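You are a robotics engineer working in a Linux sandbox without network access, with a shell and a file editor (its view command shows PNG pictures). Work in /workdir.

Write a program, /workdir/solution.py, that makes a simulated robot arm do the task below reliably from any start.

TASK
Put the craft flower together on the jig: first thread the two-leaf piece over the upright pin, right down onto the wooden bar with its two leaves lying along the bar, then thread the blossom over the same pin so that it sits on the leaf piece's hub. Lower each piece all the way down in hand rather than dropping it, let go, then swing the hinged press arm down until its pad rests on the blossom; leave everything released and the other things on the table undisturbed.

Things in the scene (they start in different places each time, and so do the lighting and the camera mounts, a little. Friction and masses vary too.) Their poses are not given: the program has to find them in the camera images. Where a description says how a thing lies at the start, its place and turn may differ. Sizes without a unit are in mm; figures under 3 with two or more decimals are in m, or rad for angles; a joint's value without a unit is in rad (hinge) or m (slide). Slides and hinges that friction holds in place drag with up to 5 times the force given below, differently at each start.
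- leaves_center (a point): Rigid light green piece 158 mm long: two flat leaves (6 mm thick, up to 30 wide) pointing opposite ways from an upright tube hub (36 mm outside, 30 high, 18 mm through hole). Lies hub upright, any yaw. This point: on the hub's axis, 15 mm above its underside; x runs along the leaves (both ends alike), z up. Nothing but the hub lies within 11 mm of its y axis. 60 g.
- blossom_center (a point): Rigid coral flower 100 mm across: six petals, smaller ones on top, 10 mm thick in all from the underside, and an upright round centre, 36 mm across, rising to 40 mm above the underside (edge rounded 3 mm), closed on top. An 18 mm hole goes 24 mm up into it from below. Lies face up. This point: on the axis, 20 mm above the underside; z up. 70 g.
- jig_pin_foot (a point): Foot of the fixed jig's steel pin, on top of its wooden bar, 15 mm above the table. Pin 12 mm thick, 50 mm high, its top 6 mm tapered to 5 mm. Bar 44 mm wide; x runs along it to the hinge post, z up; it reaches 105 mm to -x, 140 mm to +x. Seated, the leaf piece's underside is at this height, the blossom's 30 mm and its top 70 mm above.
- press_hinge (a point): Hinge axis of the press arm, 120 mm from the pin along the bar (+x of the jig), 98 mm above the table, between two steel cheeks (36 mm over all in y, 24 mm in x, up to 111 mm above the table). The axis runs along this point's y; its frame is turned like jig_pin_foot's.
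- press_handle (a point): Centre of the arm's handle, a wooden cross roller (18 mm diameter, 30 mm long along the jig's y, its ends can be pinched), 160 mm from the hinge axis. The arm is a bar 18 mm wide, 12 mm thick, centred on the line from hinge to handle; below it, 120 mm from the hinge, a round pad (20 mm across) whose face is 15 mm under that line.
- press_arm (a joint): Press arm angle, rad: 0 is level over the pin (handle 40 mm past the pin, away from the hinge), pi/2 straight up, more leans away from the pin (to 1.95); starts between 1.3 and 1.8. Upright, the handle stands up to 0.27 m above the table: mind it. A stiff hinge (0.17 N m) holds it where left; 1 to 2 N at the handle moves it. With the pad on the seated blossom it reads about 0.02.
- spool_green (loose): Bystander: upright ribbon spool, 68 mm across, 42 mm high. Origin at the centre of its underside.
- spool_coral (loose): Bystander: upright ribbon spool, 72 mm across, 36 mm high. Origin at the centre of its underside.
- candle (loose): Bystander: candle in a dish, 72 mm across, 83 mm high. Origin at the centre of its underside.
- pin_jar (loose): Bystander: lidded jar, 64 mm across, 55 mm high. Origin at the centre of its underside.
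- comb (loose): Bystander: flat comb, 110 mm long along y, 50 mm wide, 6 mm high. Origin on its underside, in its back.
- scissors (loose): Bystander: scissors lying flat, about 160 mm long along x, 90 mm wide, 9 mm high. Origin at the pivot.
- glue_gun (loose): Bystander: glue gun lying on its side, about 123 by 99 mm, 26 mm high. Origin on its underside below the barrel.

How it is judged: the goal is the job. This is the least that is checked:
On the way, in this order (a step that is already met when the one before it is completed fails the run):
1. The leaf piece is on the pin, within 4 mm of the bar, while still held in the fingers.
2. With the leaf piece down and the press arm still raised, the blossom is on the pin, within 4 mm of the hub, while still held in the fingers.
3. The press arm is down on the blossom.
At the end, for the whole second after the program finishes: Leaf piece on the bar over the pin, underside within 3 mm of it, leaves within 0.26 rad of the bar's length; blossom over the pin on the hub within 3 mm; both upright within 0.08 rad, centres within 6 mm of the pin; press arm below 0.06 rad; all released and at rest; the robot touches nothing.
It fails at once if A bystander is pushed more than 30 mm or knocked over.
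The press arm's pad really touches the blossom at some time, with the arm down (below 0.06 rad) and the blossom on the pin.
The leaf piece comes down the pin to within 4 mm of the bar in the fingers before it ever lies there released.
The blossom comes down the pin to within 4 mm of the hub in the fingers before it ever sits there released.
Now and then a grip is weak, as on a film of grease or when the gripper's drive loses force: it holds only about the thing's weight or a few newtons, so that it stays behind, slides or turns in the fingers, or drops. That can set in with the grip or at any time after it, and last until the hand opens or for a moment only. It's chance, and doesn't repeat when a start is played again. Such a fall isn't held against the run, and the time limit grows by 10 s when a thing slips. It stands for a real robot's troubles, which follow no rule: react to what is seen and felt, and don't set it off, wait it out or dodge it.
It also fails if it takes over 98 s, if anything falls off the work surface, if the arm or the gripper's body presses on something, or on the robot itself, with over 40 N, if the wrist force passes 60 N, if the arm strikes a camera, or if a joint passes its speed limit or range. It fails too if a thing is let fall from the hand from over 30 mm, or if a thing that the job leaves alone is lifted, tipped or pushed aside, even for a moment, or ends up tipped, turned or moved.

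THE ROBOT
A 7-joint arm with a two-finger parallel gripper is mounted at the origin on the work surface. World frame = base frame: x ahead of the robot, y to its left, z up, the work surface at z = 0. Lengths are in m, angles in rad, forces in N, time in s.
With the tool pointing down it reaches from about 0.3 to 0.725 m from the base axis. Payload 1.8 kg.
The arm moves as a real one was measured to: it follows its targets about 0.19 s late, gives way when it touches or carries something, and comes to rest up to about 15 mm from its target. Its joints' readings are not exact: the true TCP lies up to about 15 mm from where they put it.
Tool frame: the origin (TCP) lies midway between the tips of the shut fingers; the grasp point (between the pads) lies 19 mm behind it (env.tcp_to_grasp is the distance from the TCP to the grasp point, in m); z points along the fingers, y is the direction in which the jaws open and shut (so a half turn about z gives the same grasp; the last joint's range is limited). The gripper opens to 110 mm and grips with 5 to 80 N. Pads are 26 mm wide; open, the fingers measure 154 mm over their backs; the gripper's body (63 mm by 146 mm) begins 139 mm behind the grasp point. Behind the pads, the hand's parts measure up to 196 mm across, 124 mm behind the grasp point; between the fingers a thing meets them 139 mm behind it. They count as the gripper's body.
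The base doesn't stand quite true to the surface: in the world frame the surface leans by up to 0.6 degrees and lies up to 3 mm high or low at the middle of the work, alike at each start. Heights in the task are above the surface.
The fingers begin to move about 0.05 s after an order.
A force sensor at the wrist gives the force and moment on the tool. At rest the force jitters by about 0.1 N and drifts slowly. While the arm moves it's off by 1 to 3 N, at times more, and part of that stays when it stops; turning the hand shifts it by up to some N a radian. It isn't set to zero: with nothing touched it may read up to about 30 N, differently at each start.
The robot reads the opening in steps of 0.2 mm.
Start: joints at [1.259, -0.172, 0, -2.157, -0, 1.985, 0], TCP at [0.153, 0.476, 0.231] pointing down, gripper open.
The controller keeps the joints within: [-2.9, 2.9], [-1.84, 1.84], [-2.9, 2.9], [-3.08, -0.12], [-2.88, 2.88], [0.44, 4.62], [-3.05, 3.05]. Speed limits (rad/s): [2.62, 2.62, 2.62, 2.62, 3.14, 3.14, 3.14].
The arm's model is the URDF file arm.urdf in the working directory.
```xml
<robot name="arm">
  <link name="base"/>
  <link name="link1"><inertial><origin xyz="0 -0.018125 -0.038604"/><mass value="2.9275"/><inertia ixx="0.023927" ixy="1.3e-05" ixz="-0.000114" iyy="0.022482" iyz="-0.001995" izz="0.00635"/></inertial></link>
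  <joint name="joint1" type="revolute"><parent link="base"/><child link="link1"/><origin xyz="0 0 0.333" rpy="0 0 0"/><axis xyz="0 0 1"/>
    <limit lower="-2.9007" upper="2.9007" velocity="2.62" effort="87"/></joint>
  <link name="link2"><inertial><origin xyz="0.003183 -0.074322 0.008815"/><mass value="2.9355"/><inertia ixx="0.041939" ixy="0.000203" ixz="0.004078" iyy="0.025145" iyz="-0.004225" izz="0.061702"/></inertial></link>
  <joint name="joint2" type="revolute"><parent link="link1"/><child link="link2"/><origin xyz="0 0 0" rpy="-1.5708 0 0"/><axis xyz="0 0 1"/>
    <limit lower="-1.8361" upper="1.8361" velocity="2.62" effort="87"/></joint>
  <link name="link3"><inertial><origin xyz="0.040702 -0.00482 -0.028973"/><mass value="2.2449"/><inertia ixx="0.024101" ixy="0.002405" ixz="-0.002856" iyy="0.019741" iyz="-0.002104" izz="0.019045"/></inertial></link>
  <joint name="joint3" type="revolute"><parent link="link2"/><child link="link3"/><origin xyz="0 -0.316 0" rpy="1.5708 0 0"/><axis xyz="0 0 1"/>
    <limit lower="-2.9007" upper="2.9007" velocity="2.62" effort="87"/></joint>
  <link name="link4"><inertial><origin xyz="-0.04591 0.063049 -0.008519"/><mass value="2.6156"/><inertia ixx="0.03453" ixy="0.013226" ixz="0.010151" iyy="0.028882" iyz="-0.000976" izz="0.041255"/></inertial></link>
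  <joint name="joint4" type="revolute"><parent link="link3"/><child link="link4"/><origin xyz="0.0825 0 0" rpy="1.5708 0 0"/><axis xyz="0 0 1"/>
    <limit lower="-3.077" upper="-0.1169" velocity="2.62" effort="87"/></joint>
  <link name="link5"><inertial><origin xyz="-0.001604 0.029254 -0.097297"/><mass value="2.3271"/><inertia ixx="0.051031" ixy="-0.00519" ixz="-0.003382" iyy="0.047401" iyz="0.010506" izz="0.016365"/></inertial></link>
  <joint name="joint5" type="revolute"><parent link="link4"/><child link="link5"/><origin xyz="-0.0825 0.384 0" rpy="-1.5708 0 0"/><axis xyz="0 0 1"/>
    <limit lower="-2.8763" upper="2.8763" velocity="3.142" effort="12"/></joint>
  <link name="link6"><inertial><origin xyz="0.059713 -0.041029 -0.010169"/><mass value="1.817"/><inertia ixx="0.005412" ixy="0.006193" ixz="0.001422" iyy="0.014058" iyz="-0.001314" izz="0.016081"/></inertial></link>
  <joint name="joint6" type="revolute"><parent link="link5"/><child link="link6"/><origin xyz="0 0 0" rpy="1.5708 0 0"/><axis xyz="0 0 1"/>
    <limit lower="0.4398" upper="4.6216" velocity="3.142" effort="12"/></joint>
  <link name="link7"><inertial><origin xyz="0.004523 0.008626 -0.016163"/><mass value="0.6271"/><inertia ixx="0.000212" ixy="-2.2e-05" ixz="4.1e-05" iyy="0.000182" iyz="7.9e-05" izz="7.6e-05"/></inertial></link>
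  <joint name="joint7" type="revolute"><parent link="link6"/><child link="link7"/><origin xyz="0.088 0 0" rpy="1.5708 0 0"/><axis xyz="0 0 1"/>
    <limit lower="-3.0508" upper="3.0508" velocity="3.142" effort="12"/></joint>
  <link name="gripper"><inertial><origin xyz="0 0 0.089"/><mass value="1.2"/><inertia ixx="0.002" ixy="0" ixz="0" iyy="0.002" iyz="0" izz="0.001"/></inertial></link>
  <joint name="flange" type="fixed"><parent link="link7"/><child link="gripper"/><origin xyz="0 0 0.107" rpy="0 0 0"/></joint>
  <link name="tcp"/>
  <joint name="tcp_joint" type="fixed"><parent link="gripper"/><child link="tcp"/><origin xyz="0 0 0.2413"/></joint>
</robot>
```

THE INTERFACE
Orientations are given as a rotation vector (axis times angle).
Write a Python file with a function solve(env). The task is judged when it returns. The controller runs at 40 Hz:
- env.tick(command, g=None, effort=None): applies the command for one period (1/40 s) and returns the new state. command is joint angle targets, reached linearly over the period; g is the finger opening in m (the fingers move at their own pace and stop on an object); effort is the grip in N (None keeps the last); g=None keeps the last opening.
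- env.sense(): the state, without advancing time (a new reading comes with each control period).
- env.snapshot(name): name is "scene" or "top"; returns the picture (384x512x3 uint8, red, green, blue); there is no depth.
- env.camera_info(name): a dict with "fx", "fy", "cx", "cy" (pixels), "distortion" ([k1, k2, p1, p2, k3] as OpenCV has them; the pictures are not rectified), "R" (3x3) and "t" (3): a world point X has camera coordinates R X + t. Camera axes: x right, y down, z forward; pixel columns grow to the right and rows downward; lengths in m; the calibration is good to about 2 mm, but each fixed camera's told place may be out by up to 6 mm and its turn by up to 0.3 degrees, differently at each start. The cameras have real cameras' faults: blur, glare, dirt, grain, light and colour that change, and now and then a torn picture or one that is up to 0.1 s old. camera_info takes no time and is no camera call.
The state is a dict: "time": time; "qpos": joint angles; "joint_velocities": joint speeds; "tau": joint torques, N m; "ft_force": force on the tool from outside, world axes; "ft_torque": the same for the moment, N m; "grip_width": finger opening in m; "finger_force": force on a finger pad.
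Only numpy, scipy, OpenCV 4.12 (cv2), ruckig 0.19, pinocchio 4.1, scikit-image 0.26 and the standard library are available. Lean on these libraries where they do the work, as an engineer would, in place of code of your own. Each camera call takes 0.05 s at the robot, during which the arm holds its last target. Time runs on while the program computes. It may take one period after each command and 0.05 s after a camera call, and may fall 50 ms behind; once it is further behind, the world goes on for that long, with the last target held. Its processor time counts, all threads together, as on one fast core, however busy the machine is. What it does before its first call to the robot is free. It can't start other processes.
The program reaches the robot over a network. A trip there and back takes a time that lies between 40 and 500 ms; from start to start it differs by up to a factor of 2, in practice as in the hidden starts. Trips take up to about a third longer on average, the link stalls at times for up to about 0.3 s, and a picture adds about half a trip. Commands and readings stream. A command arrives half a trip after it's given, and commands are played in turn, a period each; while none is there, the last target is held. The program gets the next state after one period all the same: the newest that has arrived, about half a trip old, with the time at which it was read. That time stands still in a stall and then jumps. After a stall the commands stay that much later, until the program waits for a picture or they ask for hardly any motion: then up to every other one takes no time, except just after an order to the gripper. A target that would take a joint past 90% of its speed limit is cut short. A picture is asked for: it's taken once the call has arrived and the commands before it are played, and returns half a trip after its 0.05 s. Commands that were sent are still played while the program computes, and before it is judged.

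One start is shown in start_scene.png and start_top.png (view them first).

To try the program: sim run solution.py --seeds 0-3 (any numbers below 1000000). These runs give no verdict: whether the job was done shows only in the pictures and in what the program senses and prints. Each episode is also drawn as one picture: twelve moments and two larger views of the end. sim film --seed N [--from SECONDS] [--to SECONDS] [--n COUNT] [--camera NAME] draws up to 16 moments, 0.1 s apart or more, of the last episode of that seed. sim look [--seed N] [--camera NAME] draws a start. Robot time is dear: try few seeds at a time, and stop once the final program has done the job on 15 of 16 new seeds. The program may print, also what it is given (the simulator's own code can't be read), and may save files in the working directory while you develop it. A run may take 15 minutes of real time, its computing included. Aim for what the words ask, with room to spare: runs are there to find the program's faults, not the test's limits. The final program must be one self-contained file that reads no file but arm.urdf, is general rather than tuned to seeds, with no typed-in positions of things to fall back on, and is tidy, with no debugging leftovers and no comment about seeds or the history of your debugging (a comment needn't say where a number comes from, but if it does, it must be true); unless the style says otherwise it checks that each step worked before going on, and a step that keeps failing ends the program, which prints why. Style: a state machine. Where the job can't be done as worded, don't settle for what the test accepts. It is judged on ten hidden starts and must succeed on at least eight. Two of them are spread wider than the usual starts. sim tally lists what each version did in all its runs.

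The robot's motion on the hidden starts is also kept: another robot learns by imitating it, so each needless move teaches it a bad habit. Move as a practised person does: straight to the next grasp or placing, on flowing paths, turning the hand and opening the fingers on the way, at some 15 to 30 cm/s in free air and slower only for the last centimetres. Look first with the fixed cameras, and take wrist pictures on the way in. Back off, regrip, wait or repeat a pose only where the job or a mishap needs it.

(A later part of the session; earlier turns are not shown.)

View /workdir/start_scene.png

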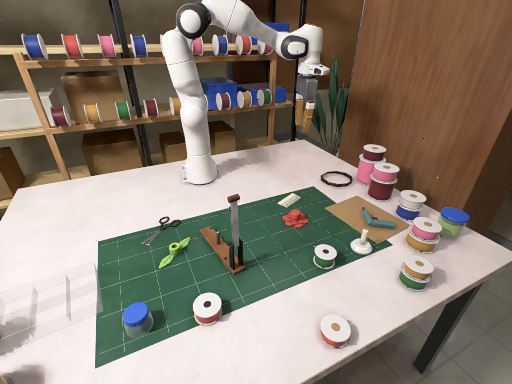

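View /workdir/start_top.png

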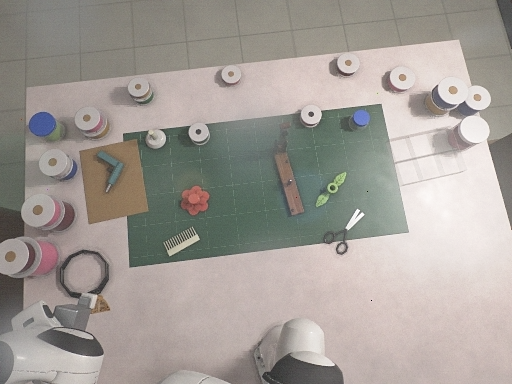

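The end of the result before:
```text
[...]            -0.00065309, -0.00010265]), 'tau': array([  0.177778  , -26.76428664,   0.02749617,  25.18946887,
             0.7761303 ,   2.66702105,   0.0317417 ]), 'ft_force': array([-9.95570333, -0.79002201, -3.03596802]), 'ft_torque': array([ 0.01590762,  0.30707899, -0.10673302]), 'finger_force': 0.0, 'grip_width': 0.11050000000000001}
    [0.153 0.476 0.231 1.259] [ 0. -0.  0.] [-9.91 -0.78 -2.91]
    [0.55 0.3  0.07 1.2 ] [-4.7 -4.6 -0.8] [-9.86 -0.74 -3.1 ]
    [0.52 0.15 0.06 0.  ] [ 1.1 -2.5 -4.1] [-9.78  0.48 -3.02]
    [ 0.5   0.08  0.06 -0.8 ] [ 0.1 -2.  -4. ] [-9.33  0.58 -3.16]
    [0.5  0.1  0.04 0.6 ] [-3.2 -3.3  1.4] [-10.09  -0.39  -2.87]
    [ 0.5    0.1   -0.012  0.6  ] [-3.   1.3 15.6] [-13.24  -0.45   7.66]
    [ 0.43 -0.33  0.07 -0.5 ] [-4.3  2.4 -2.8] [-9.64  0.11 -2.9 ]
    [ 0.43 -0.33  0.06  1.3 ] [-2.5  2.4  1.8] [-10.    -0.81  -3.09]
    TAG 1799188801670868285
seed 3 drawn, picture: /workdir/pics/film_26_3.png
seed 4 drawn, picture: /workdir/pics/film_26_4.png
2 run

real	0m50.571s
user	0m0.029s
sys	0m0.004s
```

```bash
cd /workdir; ls data | grep p_; cat > dev/pv.py <<'E'
import pickle,cv2,numpy as np,sys
sys.path.insert(0,'dev')
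from probe import fk
rows=[]
for seed,n in ((3,'scene'),(4,'scene'),(3,'top')):
    d=pickle.load(open(f'data/p_s{seed}.pkl','rb')); c=d[n]; ims=[]
    for m,im,s in d['im']:
        if m!=n: continue
        p,R=fk(s['qpos'])
        def pr(X): x=np.array(c['R'])@X+c['t']; return np.array([c['fx']*x[0]/x[2]+c['cx'],c['fy']*x[1]/x[2]+c['cy']])
        u=pr(p); x0,y0=int(u[0])-32,int(u[1])-(55 if n=='scene' else 32)
        z=cv2.resize(np.pad(im,((60,60),(60,60),(0,0)))[y0+60:y0+124,x0+60:x0+124,::-1],None,fx=7,fy=7,interpolation=cv2.INTER_CUBIC)
        for sg in (-1,1):
            v=(pr(p+sg*R[:,1]*s['grip_width']/2)-[x0,y0]+.5)*7; cv2.circle(z,tuple(v.astype(int)),2,(0,0,255),-1)
        ims.append(z)
    rows+= [np.hstack(ims[:4]),np.hstack(ims[4:])]
cv2.imwrite('dev/z.png',np.vstack(rows[:4]));cv2.imwrite('dev/z2.png',np.vstack(rows[4:]))
E
python3 dev/pv.py; python3 -c "import matplotlib"
```

View /workdir/dev/z.png

View /workdir/dev/z2.png

View /workdir/pics/film_26_3.png

```text
p_s3.pkl
p_s4.pkl
Traceback (most recent call last):
  File "<string>", line 1, in <module>
    import matplotlib
ModuleNotFoundError: No module named 'matplotlib'
```

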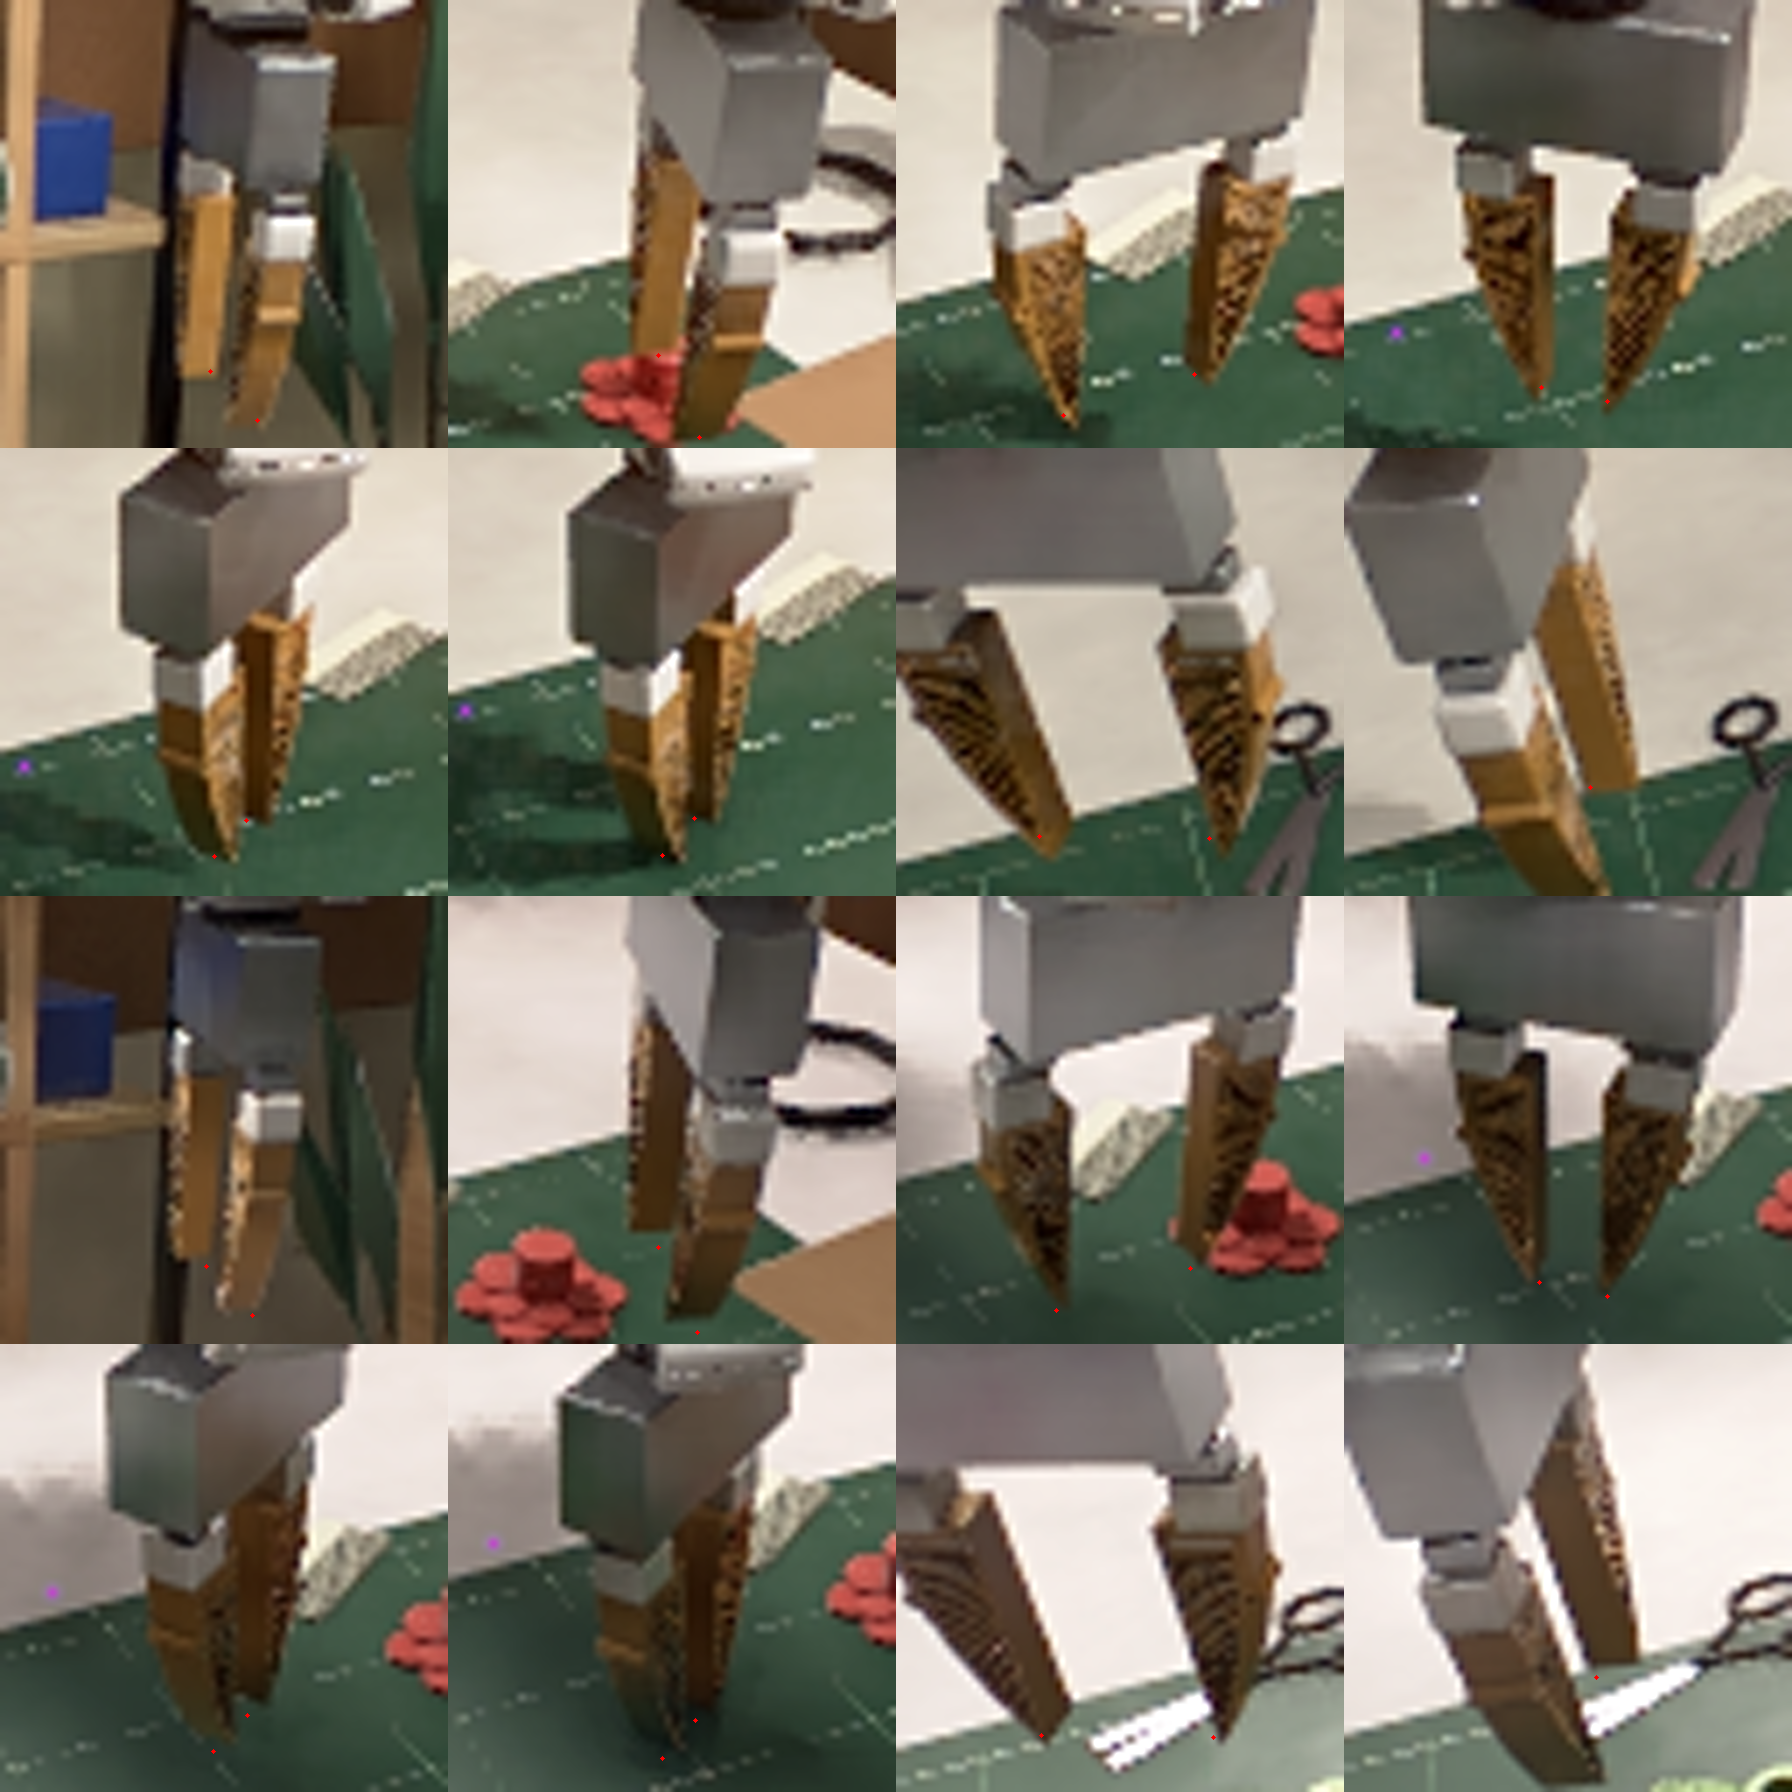

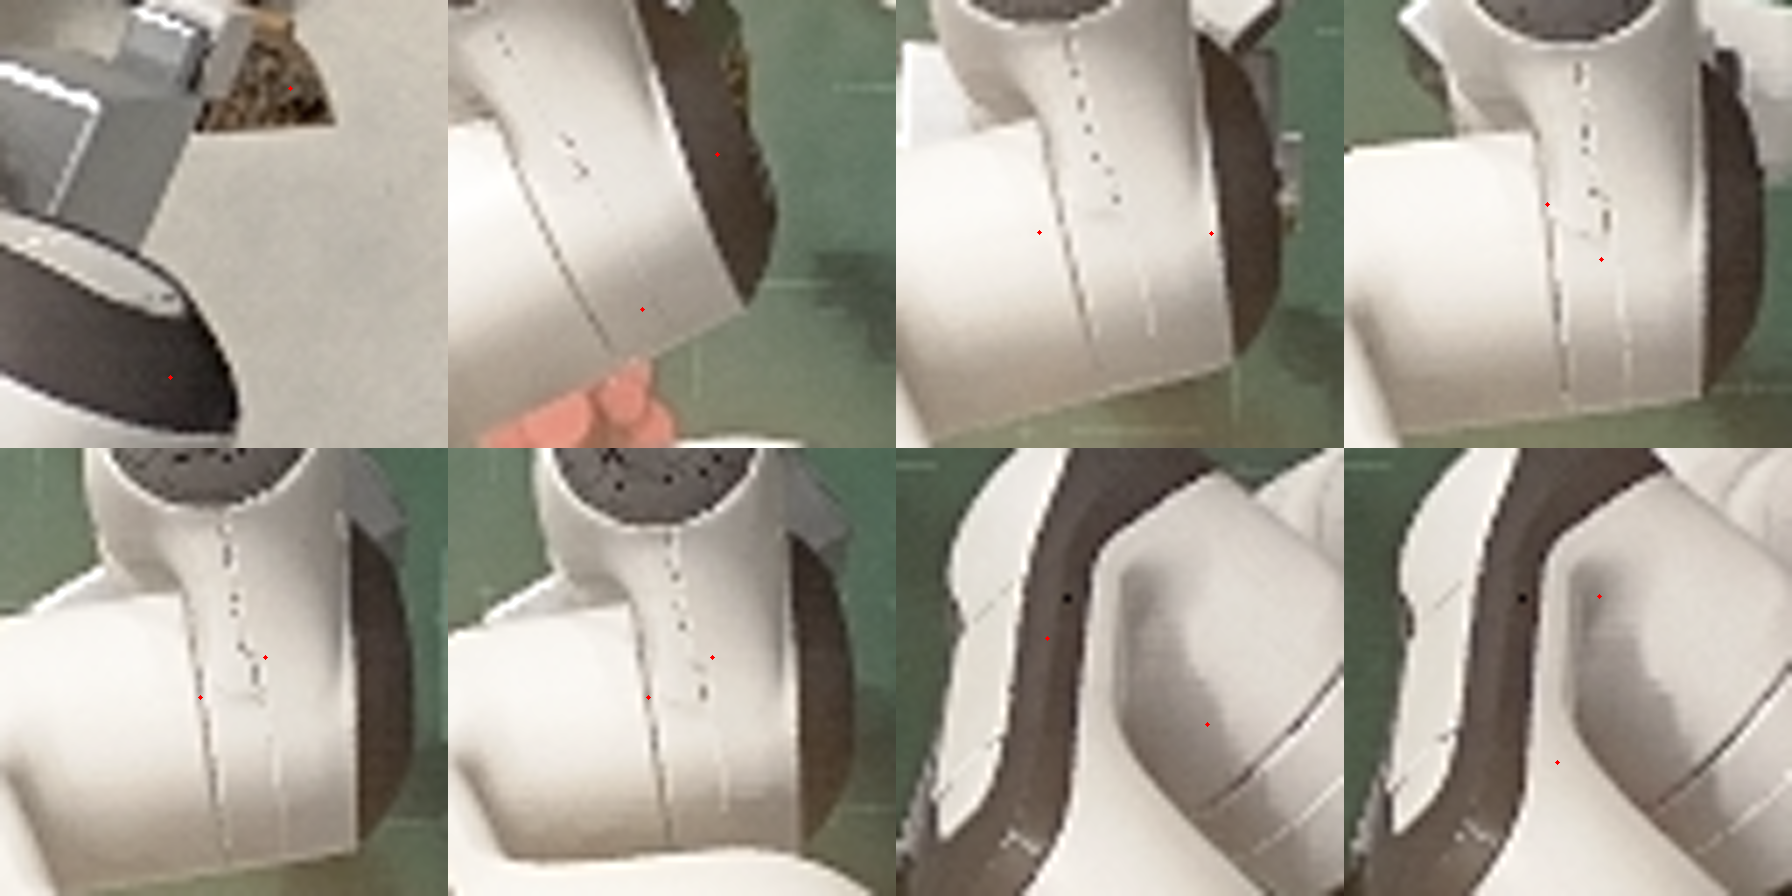

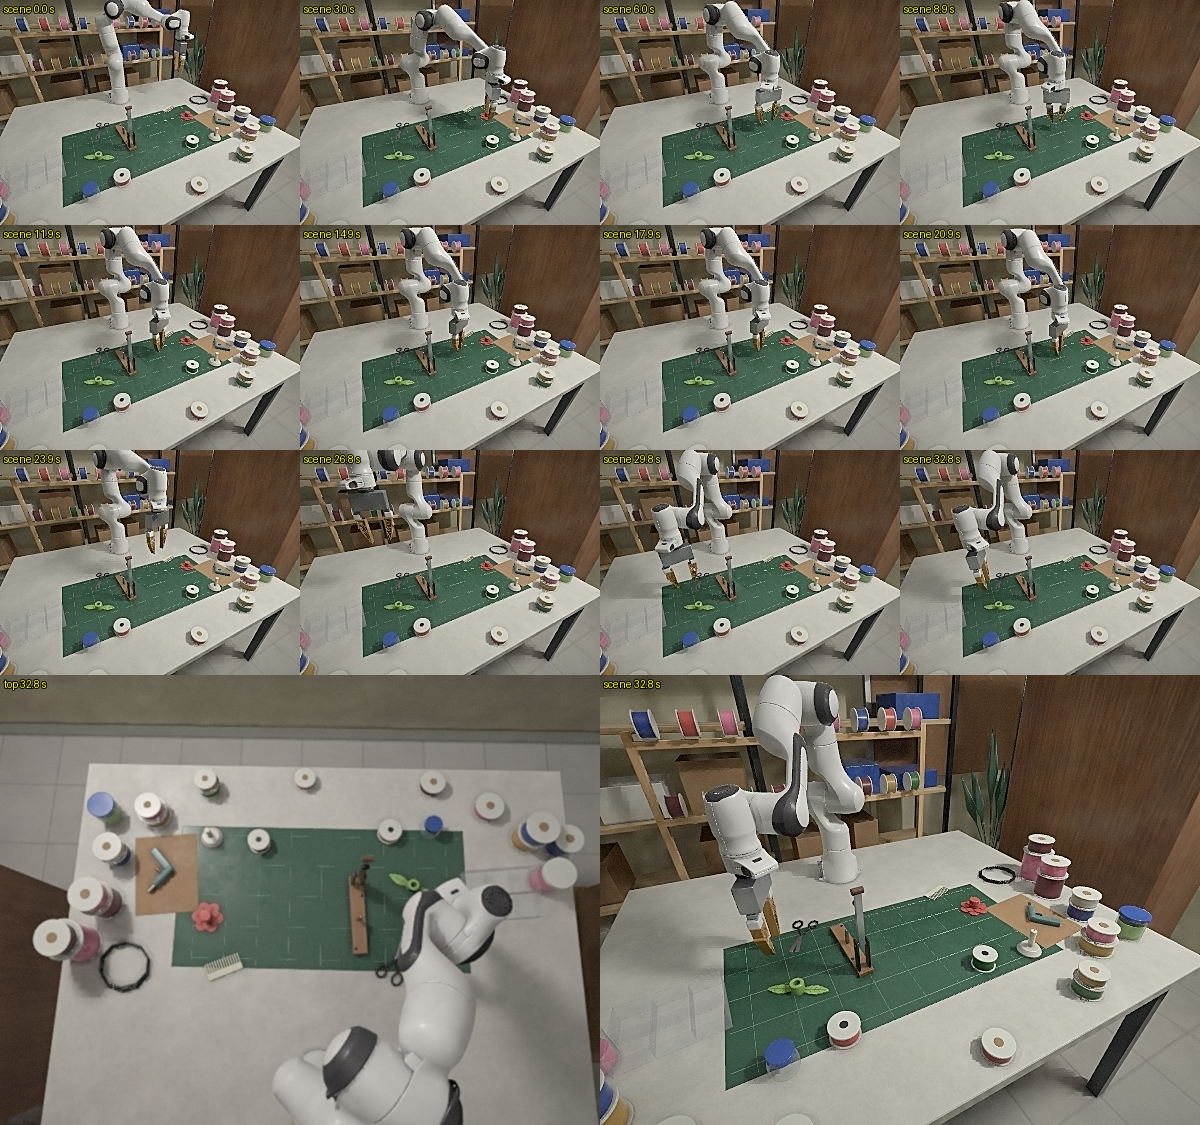

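```bash
cd /workdir; cat > dev/plot.py <<'E'
import cv2,numpy as np
COL=[(0,0,220),(0,150,0),(220,0,0),(0,160,200),(180,0,180),(160,160,0),(0,0,0)]
def plot(fn,t,panels,W=1800,H=260,marks=()):
    out=[]
    for name,Y in panels:
        Y=np.asarray(Y,float).reshape(len(t),-1); im=np.full((H,W,3),255,np.uint8); lo,hi=np.nanmin(Y),np.nanmax(Y)+1e-9
        X=lambda t:(60+(t-t0)/(t1-t0)*(W-70)); t0,t1=t[0],t[-1]; V=lambda y:H-15-(y-lo)/(hi-lo)*(H-30)
        st=10**np.floor(np.log10((hi-lo)/2.5)); st*= 5 if (hi-lo)/st>20 else 2 if (hi-lo)/st>10 else 1
        for y in np.arange(np.ceil(lo/st)*st,hi,st): cv2.line(im,(60,int(V(y))),(W,int(V(y))),(215,)*3); cv2.putText(im,'%g'%round(y,5),(2,int(V(y))+4),0,.4,(0,0,0))
        for x in range(int(t0)+1,int(t1)+1): cv2.line(im,(int(X(x)),0),(int(X(x)),H),(225,)*3); cv2.putText(im,str(x),(int(X(x)),H-2),0,.4,(0,0,0))
        for k in range(Y.shape[1]): cv2.polylines(im,[(np.c_[X(t),V(Y[:,k])]*8).astype(np.int32)],False,COL[k%7],1,cv2.LINE_AA,3)
        cv2.putText(im,name,(70,16),0,.6,(0,0,0)); cv2.line(im,(0,H-1),(W,H-1),(0,0,0)); out.append(im)
    cv2.imwrite(fn,np.vstack(out))
E
cat > dev/dyn.py <<'E'
import pickle,numpy as np,sys
sys.path.insert(0,'dev')
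from probe import *; from plot import plot
for sd in (4,3):
  d=pickle.load(open(f'data/p_s{sd}.pkl','rb')); L=d['log']
  t=np.array([l[2]['time'] for l in L]); qc=np.array([l[0] for l in L]); g=lambda k:np.array([l[2][k] for l in L]); q=g('qpos'); v=g('joint_velocities')
  for j in range(7):
    best=[]
    for lag in range(0,10):
        e=(np.roll(qc,lag,0)-q)[12:,j]; vv=v[12:,j]; m=abs(vv)>.01
        if m.sum()<20: continue
        A=np.c_[vv,np.sign(vv),np.ones(len(vv)),np.gradient(vv)*40][m]; c=np.linalg.lstsq(A,e[m],rcond=None)[0]; best.append((round(np.std(A@c-e[m]),5),lag,c.round(4)))
    if best: print(j,min(best,key=lambda b:b[0]))
P=np.array([fk(x)[0] for x in q]); X=np.array([l[1] for l in L])
plot('dev/z.png',t,[('qerr mrad',np.clip((qc-q)*1e3,-25,25)),('xyz err',np.clip((P-X[:,:3])*1e3,-16,16)),('F',g('ft_force')-g('ft_force')[0]),('T',np.clip(g('ft_torque')-g('ft_torque')[0],-.9,.9)),('z',np.clip(P[:,2],0,.08)),('w',g('grip_width')),('dt',np.diff(t,prepend=t[0]))])
print(g('ft_force')[100:112].std(0),g('ft_torque')[100:112].std(0),q[100:112].std(0))
i=np.argmax(g('ft_force')[:,2]); 
for k in range(i-50,i+15,3): print(t[k].round(2),(P[k]*1e3).round(1),(X[k,2]*1e3).round(1),(g('ft_force')[k]-g('ft_force')[i-70:i-55].mean(0)).round(2),(g('ft_torque')[k]-g('ft_torque')[i-70:i-55].mean(0)).round(3))
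E
python3 dev/dyn.py
```

View /workdir/dev/z.png

```text
0 (np.float64(0.01224), 9, array([ 0.0726,  0.0082, -0.0048, -0.0003]))
1 (np.float64(0.01793), 5, array([ 0.1908,  0.0174, -0.0061,  0.024 ]))
2 (np.float64(0.00561), 0, array([-0.0894,  0.0028,  0.0062,  0.007 ]))
3 (np.float64(0.02468), 9, array([ 0.1529,  0.013 , -0.0025,  0.0048]))
5 (np.float64(0.00924), 9, array([0.0638, 0.0195, 0.0026, 0.0014]))
6 (np.float64(0.04122), 9, array([ 0.0965,  0.0171,  0.0164, -0.0021]))
0 (np.float64(0.00403), 8, array([ 0.0587,  0.0067, -0.0003,  0.0009]))
1 (np.float64(0.01196), 4, array([ 0.1752,  0.0158, -0.0065,  0.0223]))
2 (np.float64(0.00511), 0, array([-0.055 ,  0.0012,  0.0051,  0.0086]))
3 (np.float64(0.01482), 4, array([0.1833, 0.0175, 0.0021, 0.012 ]))
5 (np.float64(0.00784), 8, array([ 0.0557,  0.0205, -0.0008,  0.0017]))
6 (np.float64(0.00933), 6, array([ 0.1282,  0.0125,  0.0011, -0.0005]))
[0.06857715 0.08177249 0.05705678] [0.00354072 0.00578887 0.00288182] [3.43389381e-06 4.33998987e-06 4.20470703e-06 1.64640830e-05
 5.26403763e-06 4.10049832e-06 3.98272567e-06]
21.47 [496.9 101.2   4.5] -3.9 [-1.16 -0.13  4.05] [-0.106  0.438 -0.014]
21.55 [496.9 101.2   4.5] -5.0 [-1.3  -0.27  3.97] [-0.1    0.424 -0.012]
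21.62 [497.  101.2   4.5] -6.1 [-1.41 -0.47  4.29] [-0.107  0.469 -0.017]
21.69 [497.  101.2   4.4] -7.3 [-1.52 -0.21  5.32] [-0.11   0.54  -0.019]
21.78 [497.  101.2   4.3] -8.4 [-1.88 -0.22  6.17] [-0.12   0.634 -0.021]
21.85 [497.  101.2   4.2] -9.5 [-1.9  -0.35  6.99] [-0.135  0.719 -0.027]
21.92 [497.  101.2   4.1] -10.6 [-2.36 -0.24  7.66] [-0.146  0.796 -0.029]
21.99 [497.  101.2   4.1] -11.4 [-2.54 -0.19  8.18] [-0.155  0.872 -0.035]
22.07 [497.  101.2   4. ] -11.4 [-2.69 -0.15  9.06] [-0.168  0.961 -0.035]
22.15 [497.  101.2   3.9] -11.4 [-3.   -0.4   9.91] [-0.181  1.055 -0.03 ]
22.22 [497.  101.2   3.9] -11.4 [-3.12 -0.32 10.  ] [-0.182  1.064 -0.041]
22.3 [497.  101.2   3.9] -11.4 [-3.15 -0.38  9.95] [-0.175  1.066 -0.035]
22.37 [497.  101.2   3.9] -11.4 [-2.95 -0.3   9.91] [-0.182  1.065 -0.04 ]
22.44 [497.  101.2   3.9] -11.4 [-3.03 -0.28  9.92] [-0.176  1.066 -0.035]
22.82 [497.  101.2   3.9] -11.3 [-3.16 -0.32 10.07] [-0.179  1.062 -0.038]
22.9 [497.  101.2   3.9] -9.7 [-3.61  1.12 10.32] [ 0.395  1.254 -0.04 ]
22.98 [497.  103.1   4. ] -5.0 [-4.51  5.14 12.98] [ 1.621  1.571 -0.059]
23.06 [496.6 106.2   4.3] 3.8 [-6.91  4.13 13.32] [ 0.794  2.205 -0.157]
23.12 [496.  107.4   4.4] 17.4 [-6.09  3.84 11.91] [ 0.936  1.941 -0.131]
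23.2 [496.3 107.4   5.1] 35.6 [-1.92  1.83  4.7 ] [ 0.459  0.666 -0.037]
23.28 [497.3 106.2   6.2] 58.2 [ 0.06  0.28 -0.92] [ 0.032  0.058 -0.   ]
23.36 [498.2 104.    9.5] 84.4 [ 0.79 -0.64 -1.62] [-0.008 -0.053  0.007]
```

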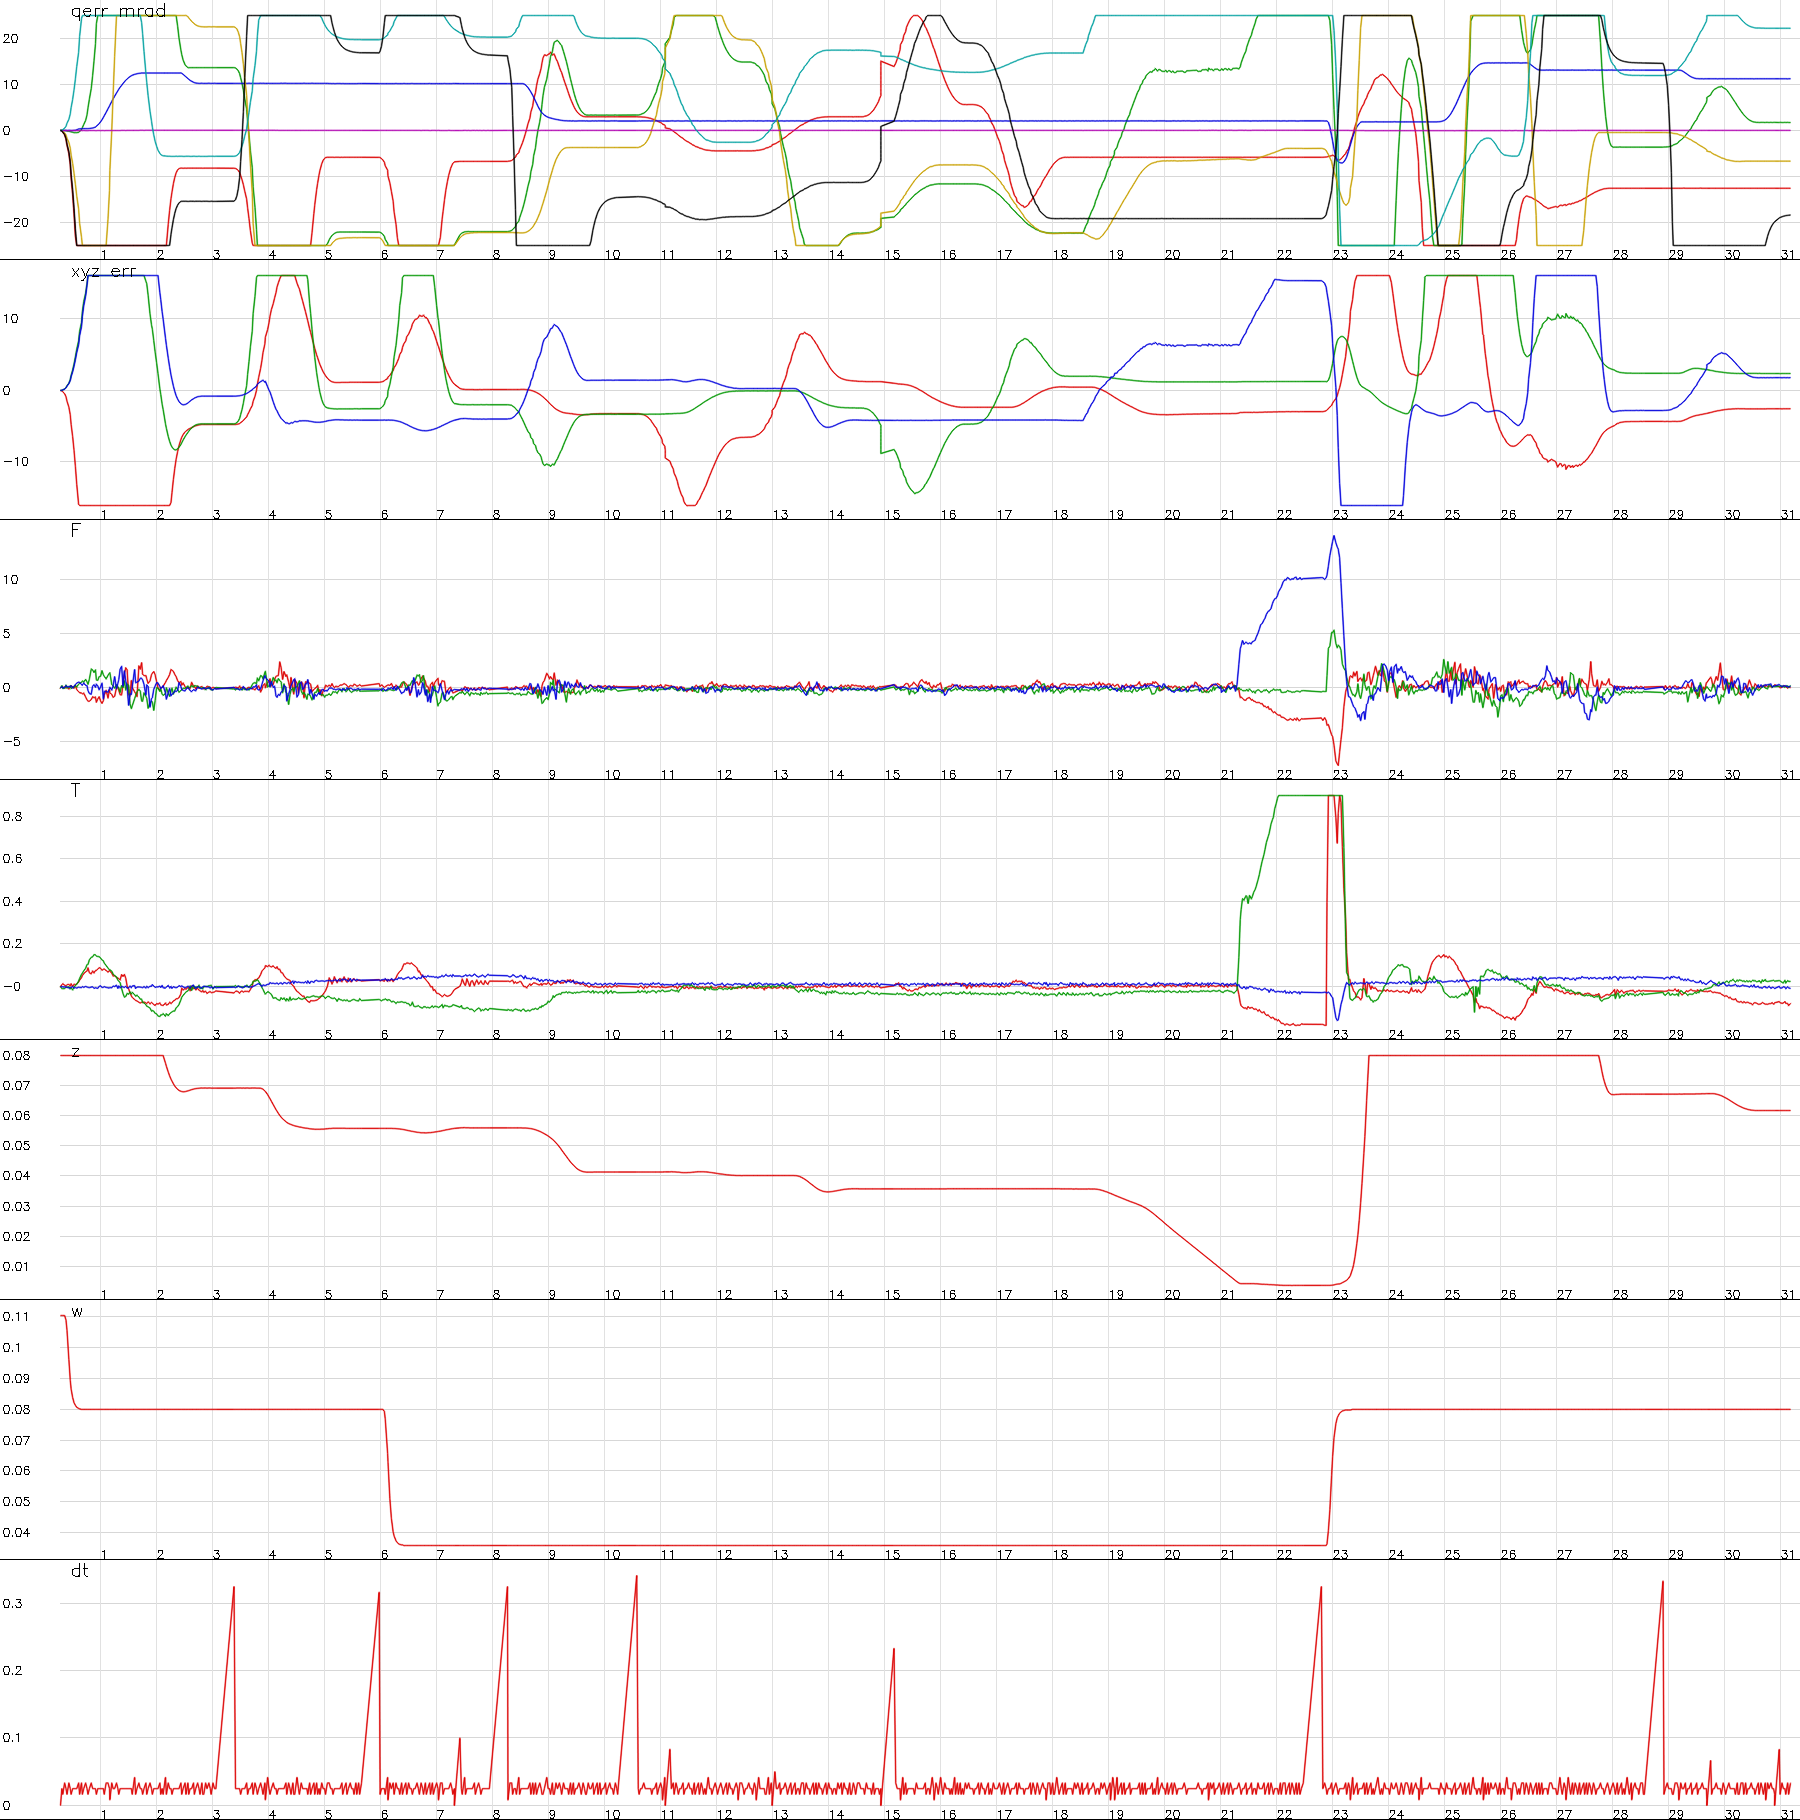

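```bash
cd /workdir; cat > dev/dyn2.py <<'E'
import pickle,numpy as np,sys
sys.path.insert(0,'dev')
from probe import *; from plot import plot
from scipy.optimize import least_squares
from scipy.signal import savgol_filter
np.set_printoptions(precision=3,suppress=True,linewidth=170)
d=pickle.load(open(f'data/p_s3.pkl','rb')); L=d['log']
t=np.array([l[2]['time'] for l in L]); qc=np.array([l[0] for l in L]); g=lambda k:np.array([l[2][k] for l in L]); q=g('qpos'); v=g('joint_velocities'); tau=g('tau')
G=np.array([pin.computeGeneralizedGravity(M,D,x).copy() for x in q])
J=np.array([pin.computeFrameJacobian(M,D,x,M.getFrameId('gripper'),pin.LOCAL_WORLD_ALIGNED).copy() for x in q])
k=np.arange(len(t)); off=t-k/40
# smooth clock
from scipy.ndimage import median_filter
jit=off-median_filter(off,9)
a=savgol_filter(v,7,2,deriv=1,delta=.025,axis=0)
ID=np.array([pin.rnea(M,D,*x).copy() for x in zip(q,v,a)])-G
W=np.c_[g('ft_force')-g('ft_force')[0],g('ft_torque')-g('ft_torque')[0]]; W[(t<21.2)|(t>23.2)]=0
ext=np.einsum('nij,ni->nj',J,W)
ok=np.ones(len(t),bool)
for a0,b0 in((7.2,8.2),(11,12.2),(14.8,16.5),(29.5,32),(22.8,23.3)): ok&=~((t>a0)&(t<b0))
def parts(p):
    Kq,Dq,fc,f0,arm=p[:35].reshape(5,7); kx,kr,dx,dr,lag=p[35:]
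    e=np.stack([np.interp(k+jit*40-lag,k,qc[:,j]) for j in range(7)],1)-q
    w=np.einsum('nij,nj->ni',J,e)*np.repeat([kx,kr],3)-np.einsum('nij,nj->ni',J,v)*np.repeat([dx,dr],3)
    return Kq*e-Dq*v+np.einsum('nij,ni->nj',J,w)-ID-arm*a+ext, fc*np.sign(v)+f0
p0=np.r_[40,30,50,25,35,25,10,4,6,5,5,3,2,1,[.5]*7,[0]*7,[.1]*7,400,15,37,2,3]
def res(p):
    u,f=parts(p); return np.r_[((u-f)*(abs(v)>.015))[ok].ravel(),(p-p0)/(abs(p0)+.3)*.05,(p[:7]/p0[:7]-1)*10]
r=least_squares(res,p0,loss='soft_l1',f_scale=.1); print(r.x[:35].reshape(5,7),r.x[35:],r.cost)
u,f=parts(r.x); u[~ok]=0
plot('dev/z.png',t,[('tau-G',np.clip(tau-G,-3,3))]+[('j%d'%j,np.c_[np.clip(u[:,j],-2.5,2.5),np.clip(v[:,j]*10,-1,1)]) for j in (0,1,2,3,5,6)],H=230)
E
python3 dev/dyn2.py
```

View /workdir/dev/z.png

```text
[[24.777 26.52  50.23  24.657 35.    24.346  9.959]
 [ 4.469  7.062  2.207  5.733  3.     2.71   1.355]
 [ 0.511  0.982  0.856  0.931  0.5    0.606  0.406]
 [ 0.221 -0.676  0.329  0.658 -0.     0.075 -0.055]
 [ 0.087  0.153  0.193  0.161  0.1    0.072  0.08 ]] [364.267  15.19   35.44    2.164   5.147] 9.506986908612513
```

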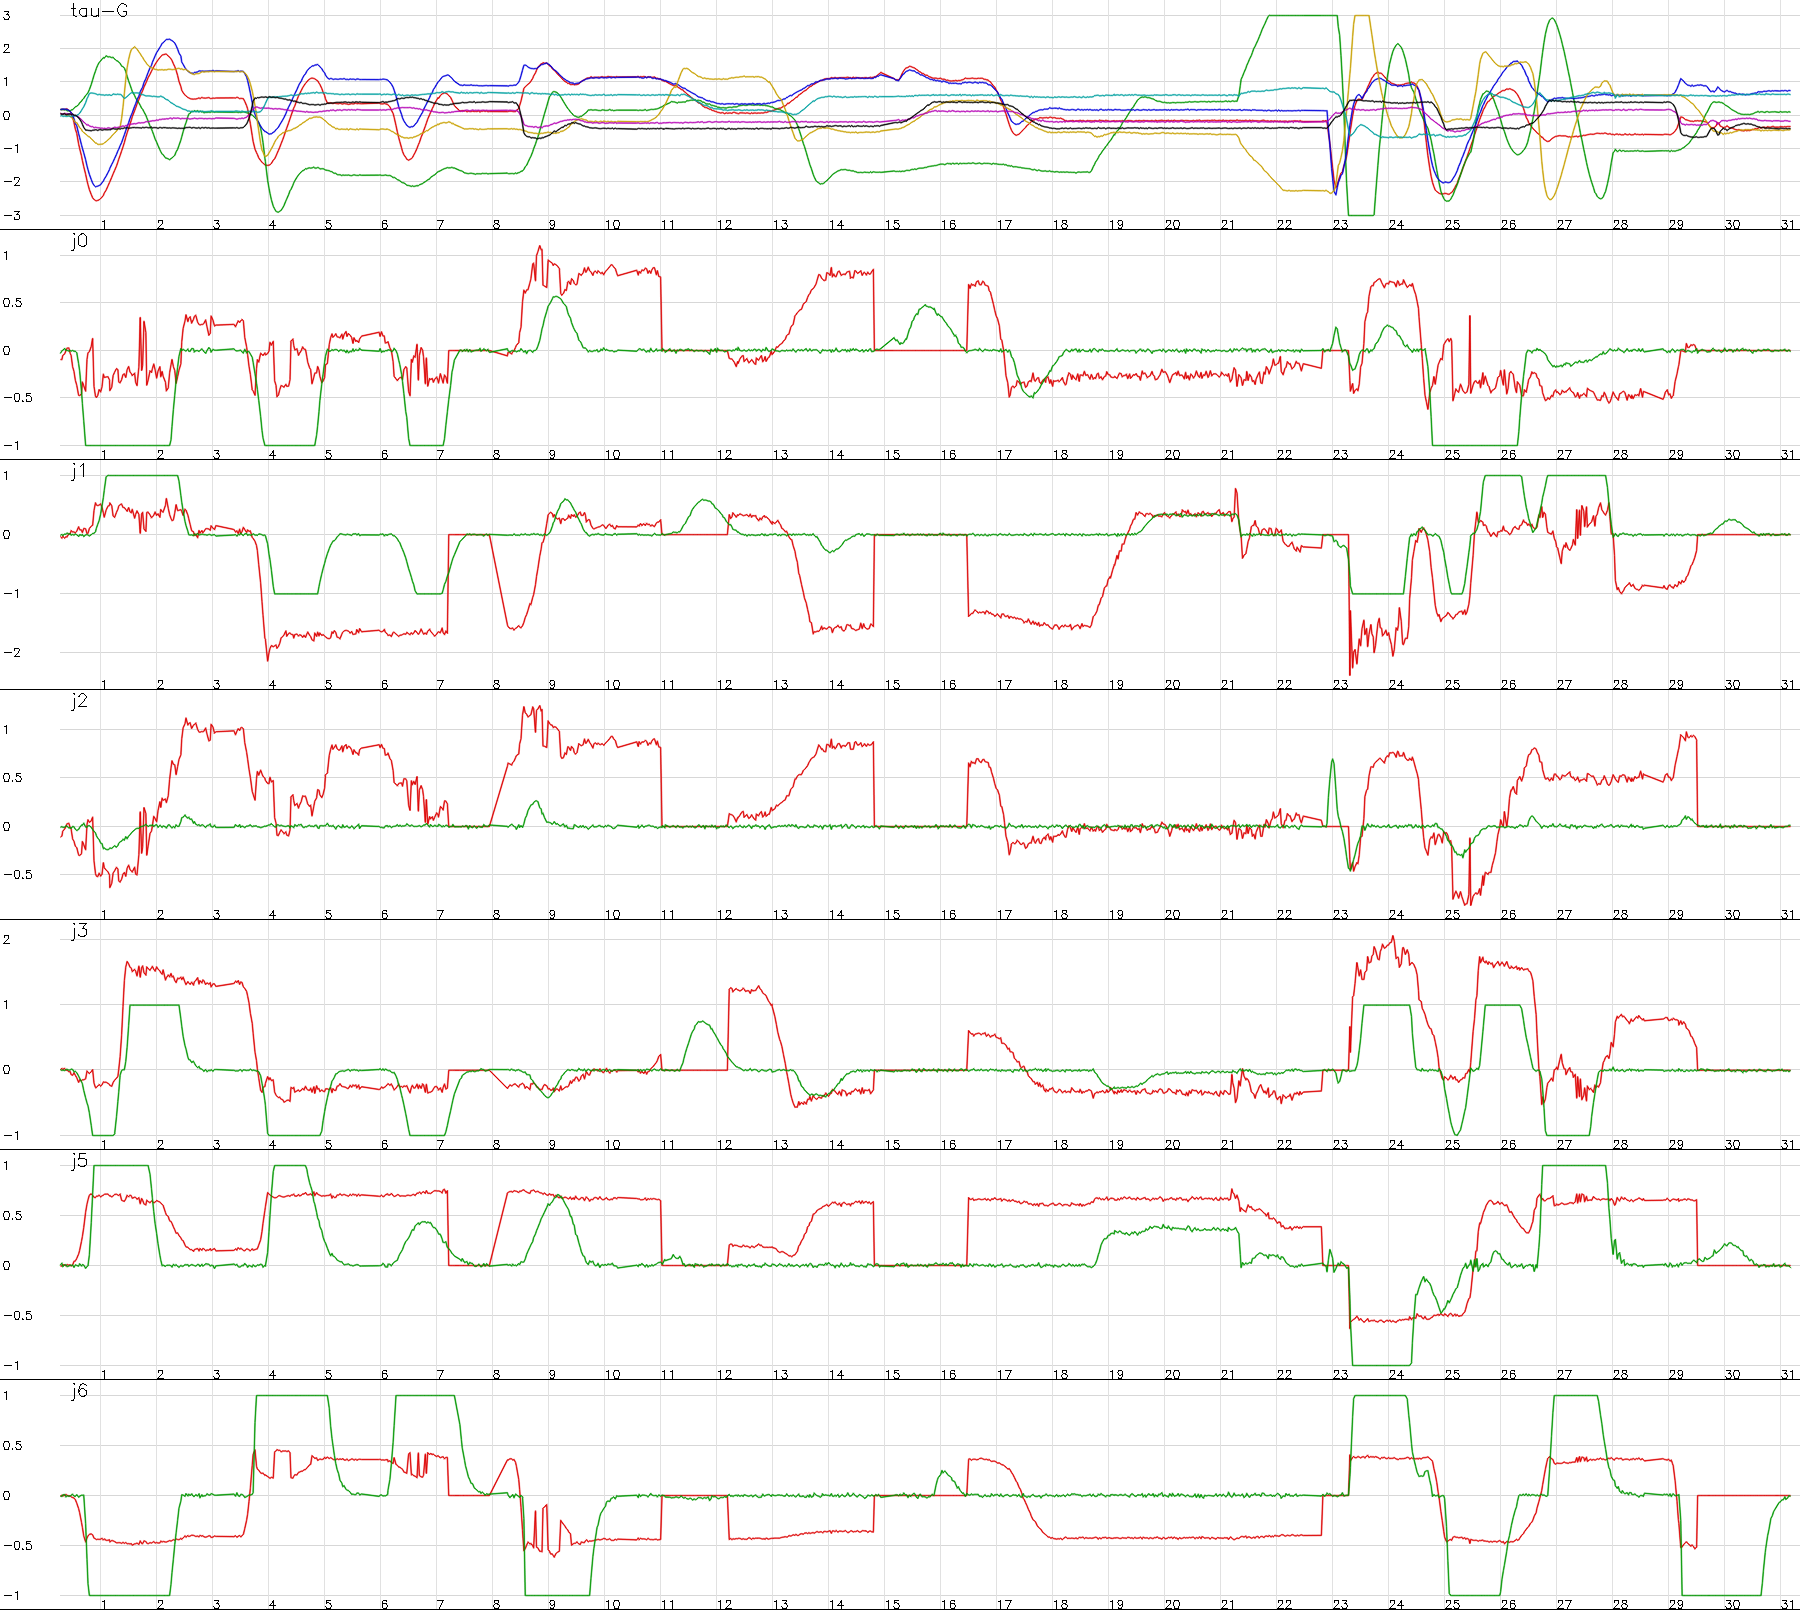

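```bash
cd /workdir; cat > dev/dyn3.py <<'E'
exec(open('dev/dyn2.py').read().split('def parts')[0])
st=np.array([i>12 and abs(qc[i]-qc[i-10]).max()<1e-7 and abs(v[i]).max()<.006 for i in range(len(t))])
e=qc-q
def r1(p):
    w=np.einsum('nij,nj->ni',J,e)*np.repeat(p[7:9],3)
    return (p[:7]*e+np.einsum('nij,ni->nj',J,w)+p[9:]-(tau-G))[st].ravel()
r=least_squares(r1,np.r_[40,30,50,25,35,25,10,400,15,[0]*7]); print(r.x,r.fun.reshape(-1,7).std(0))
u=tau-G-ID+ext-r.x[9:]
U=[]
for j in range(7):
    m=(abs(v[:,j])>.012)&~((t>22.7)&(t<23.4))
    if m.sum()<10: print(j,u[:,j].min(),u[:,j].max());continue
    A=np.c_[np.sign(v[:,j]),np.ones(len(t)),v[:,j],a[:,j]]; c=np.linalg.lstsq(A[m],u[m,j],rcond=None)[0]; print(j,c,np.std((A@c-u[:,j])[m]))
    U.append(('j%d'%j,np.c_[np.clip(u[:,j]-A[:,2:]@c[2:],-2.5,2.5),np.clip(v[:,j]*10,-1,1)]))
K=r.x
def r2(p):
    e=np.stack([np.interp(k+jit*40-p[9],k,qc[:,j]) for j in range(7)],1)-q
    w=np.einsum('nij,nj->ni',J,e)*np.repeat(K[7:9],3)-np.einsum('nij,nj->ni',J,v)*np.repeat(p[7:9],3)
    return (K[:7]*e-p[:7]*v+np.einsum('nij,ni->nj',J,w)+K[9:]-(tau-G))[ok].ravel()
r=least_squares(r2,np.r_[4,6,5,5,3,2,1,37,2,5.],loss='soft_l1',f_scale=.03); print(r.x,np.median(abs(r.fun.reshape(-1,7)),0))
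plot('dev/z.png',t,U,H=200)
E
python3 dev/dyn3.py
```

```text
[ 44.687  28.896  46.263  25.855 765.842  25.132   8.753 403.643  16.184   0.236  -0.022   0.231  -0.181  -0.014  -0.084   0.038] [0.072 0.044 0.066 0.038 0.016 0.018 0.011]
0 [0.719 0.221 0.481 0.237] 0.16910132450943946
1 [ 1.029 -0.771  0.383  0.194] 0.19051512770487677
2 [0.717 0.25  5.781 0.629] 0.15329628852043667
3 [0.886 0.695 0.358 0.098] 0.15605698719186795
4 -0.3735667476864405 1.0735887857169895
5 [ 0.604  0.107 -0.059  0.037] 0.026923988487319195
6 [ 0.39  -0.03   0.054  0.046] 0.02116140752098753
[ 6.19   7.177  6.83   5.926  0.448  2.643  1.145 35.893  2.092  5.546] [0.055 0.035 0.047 0.037 0.019 0.015 0.01 ]
```

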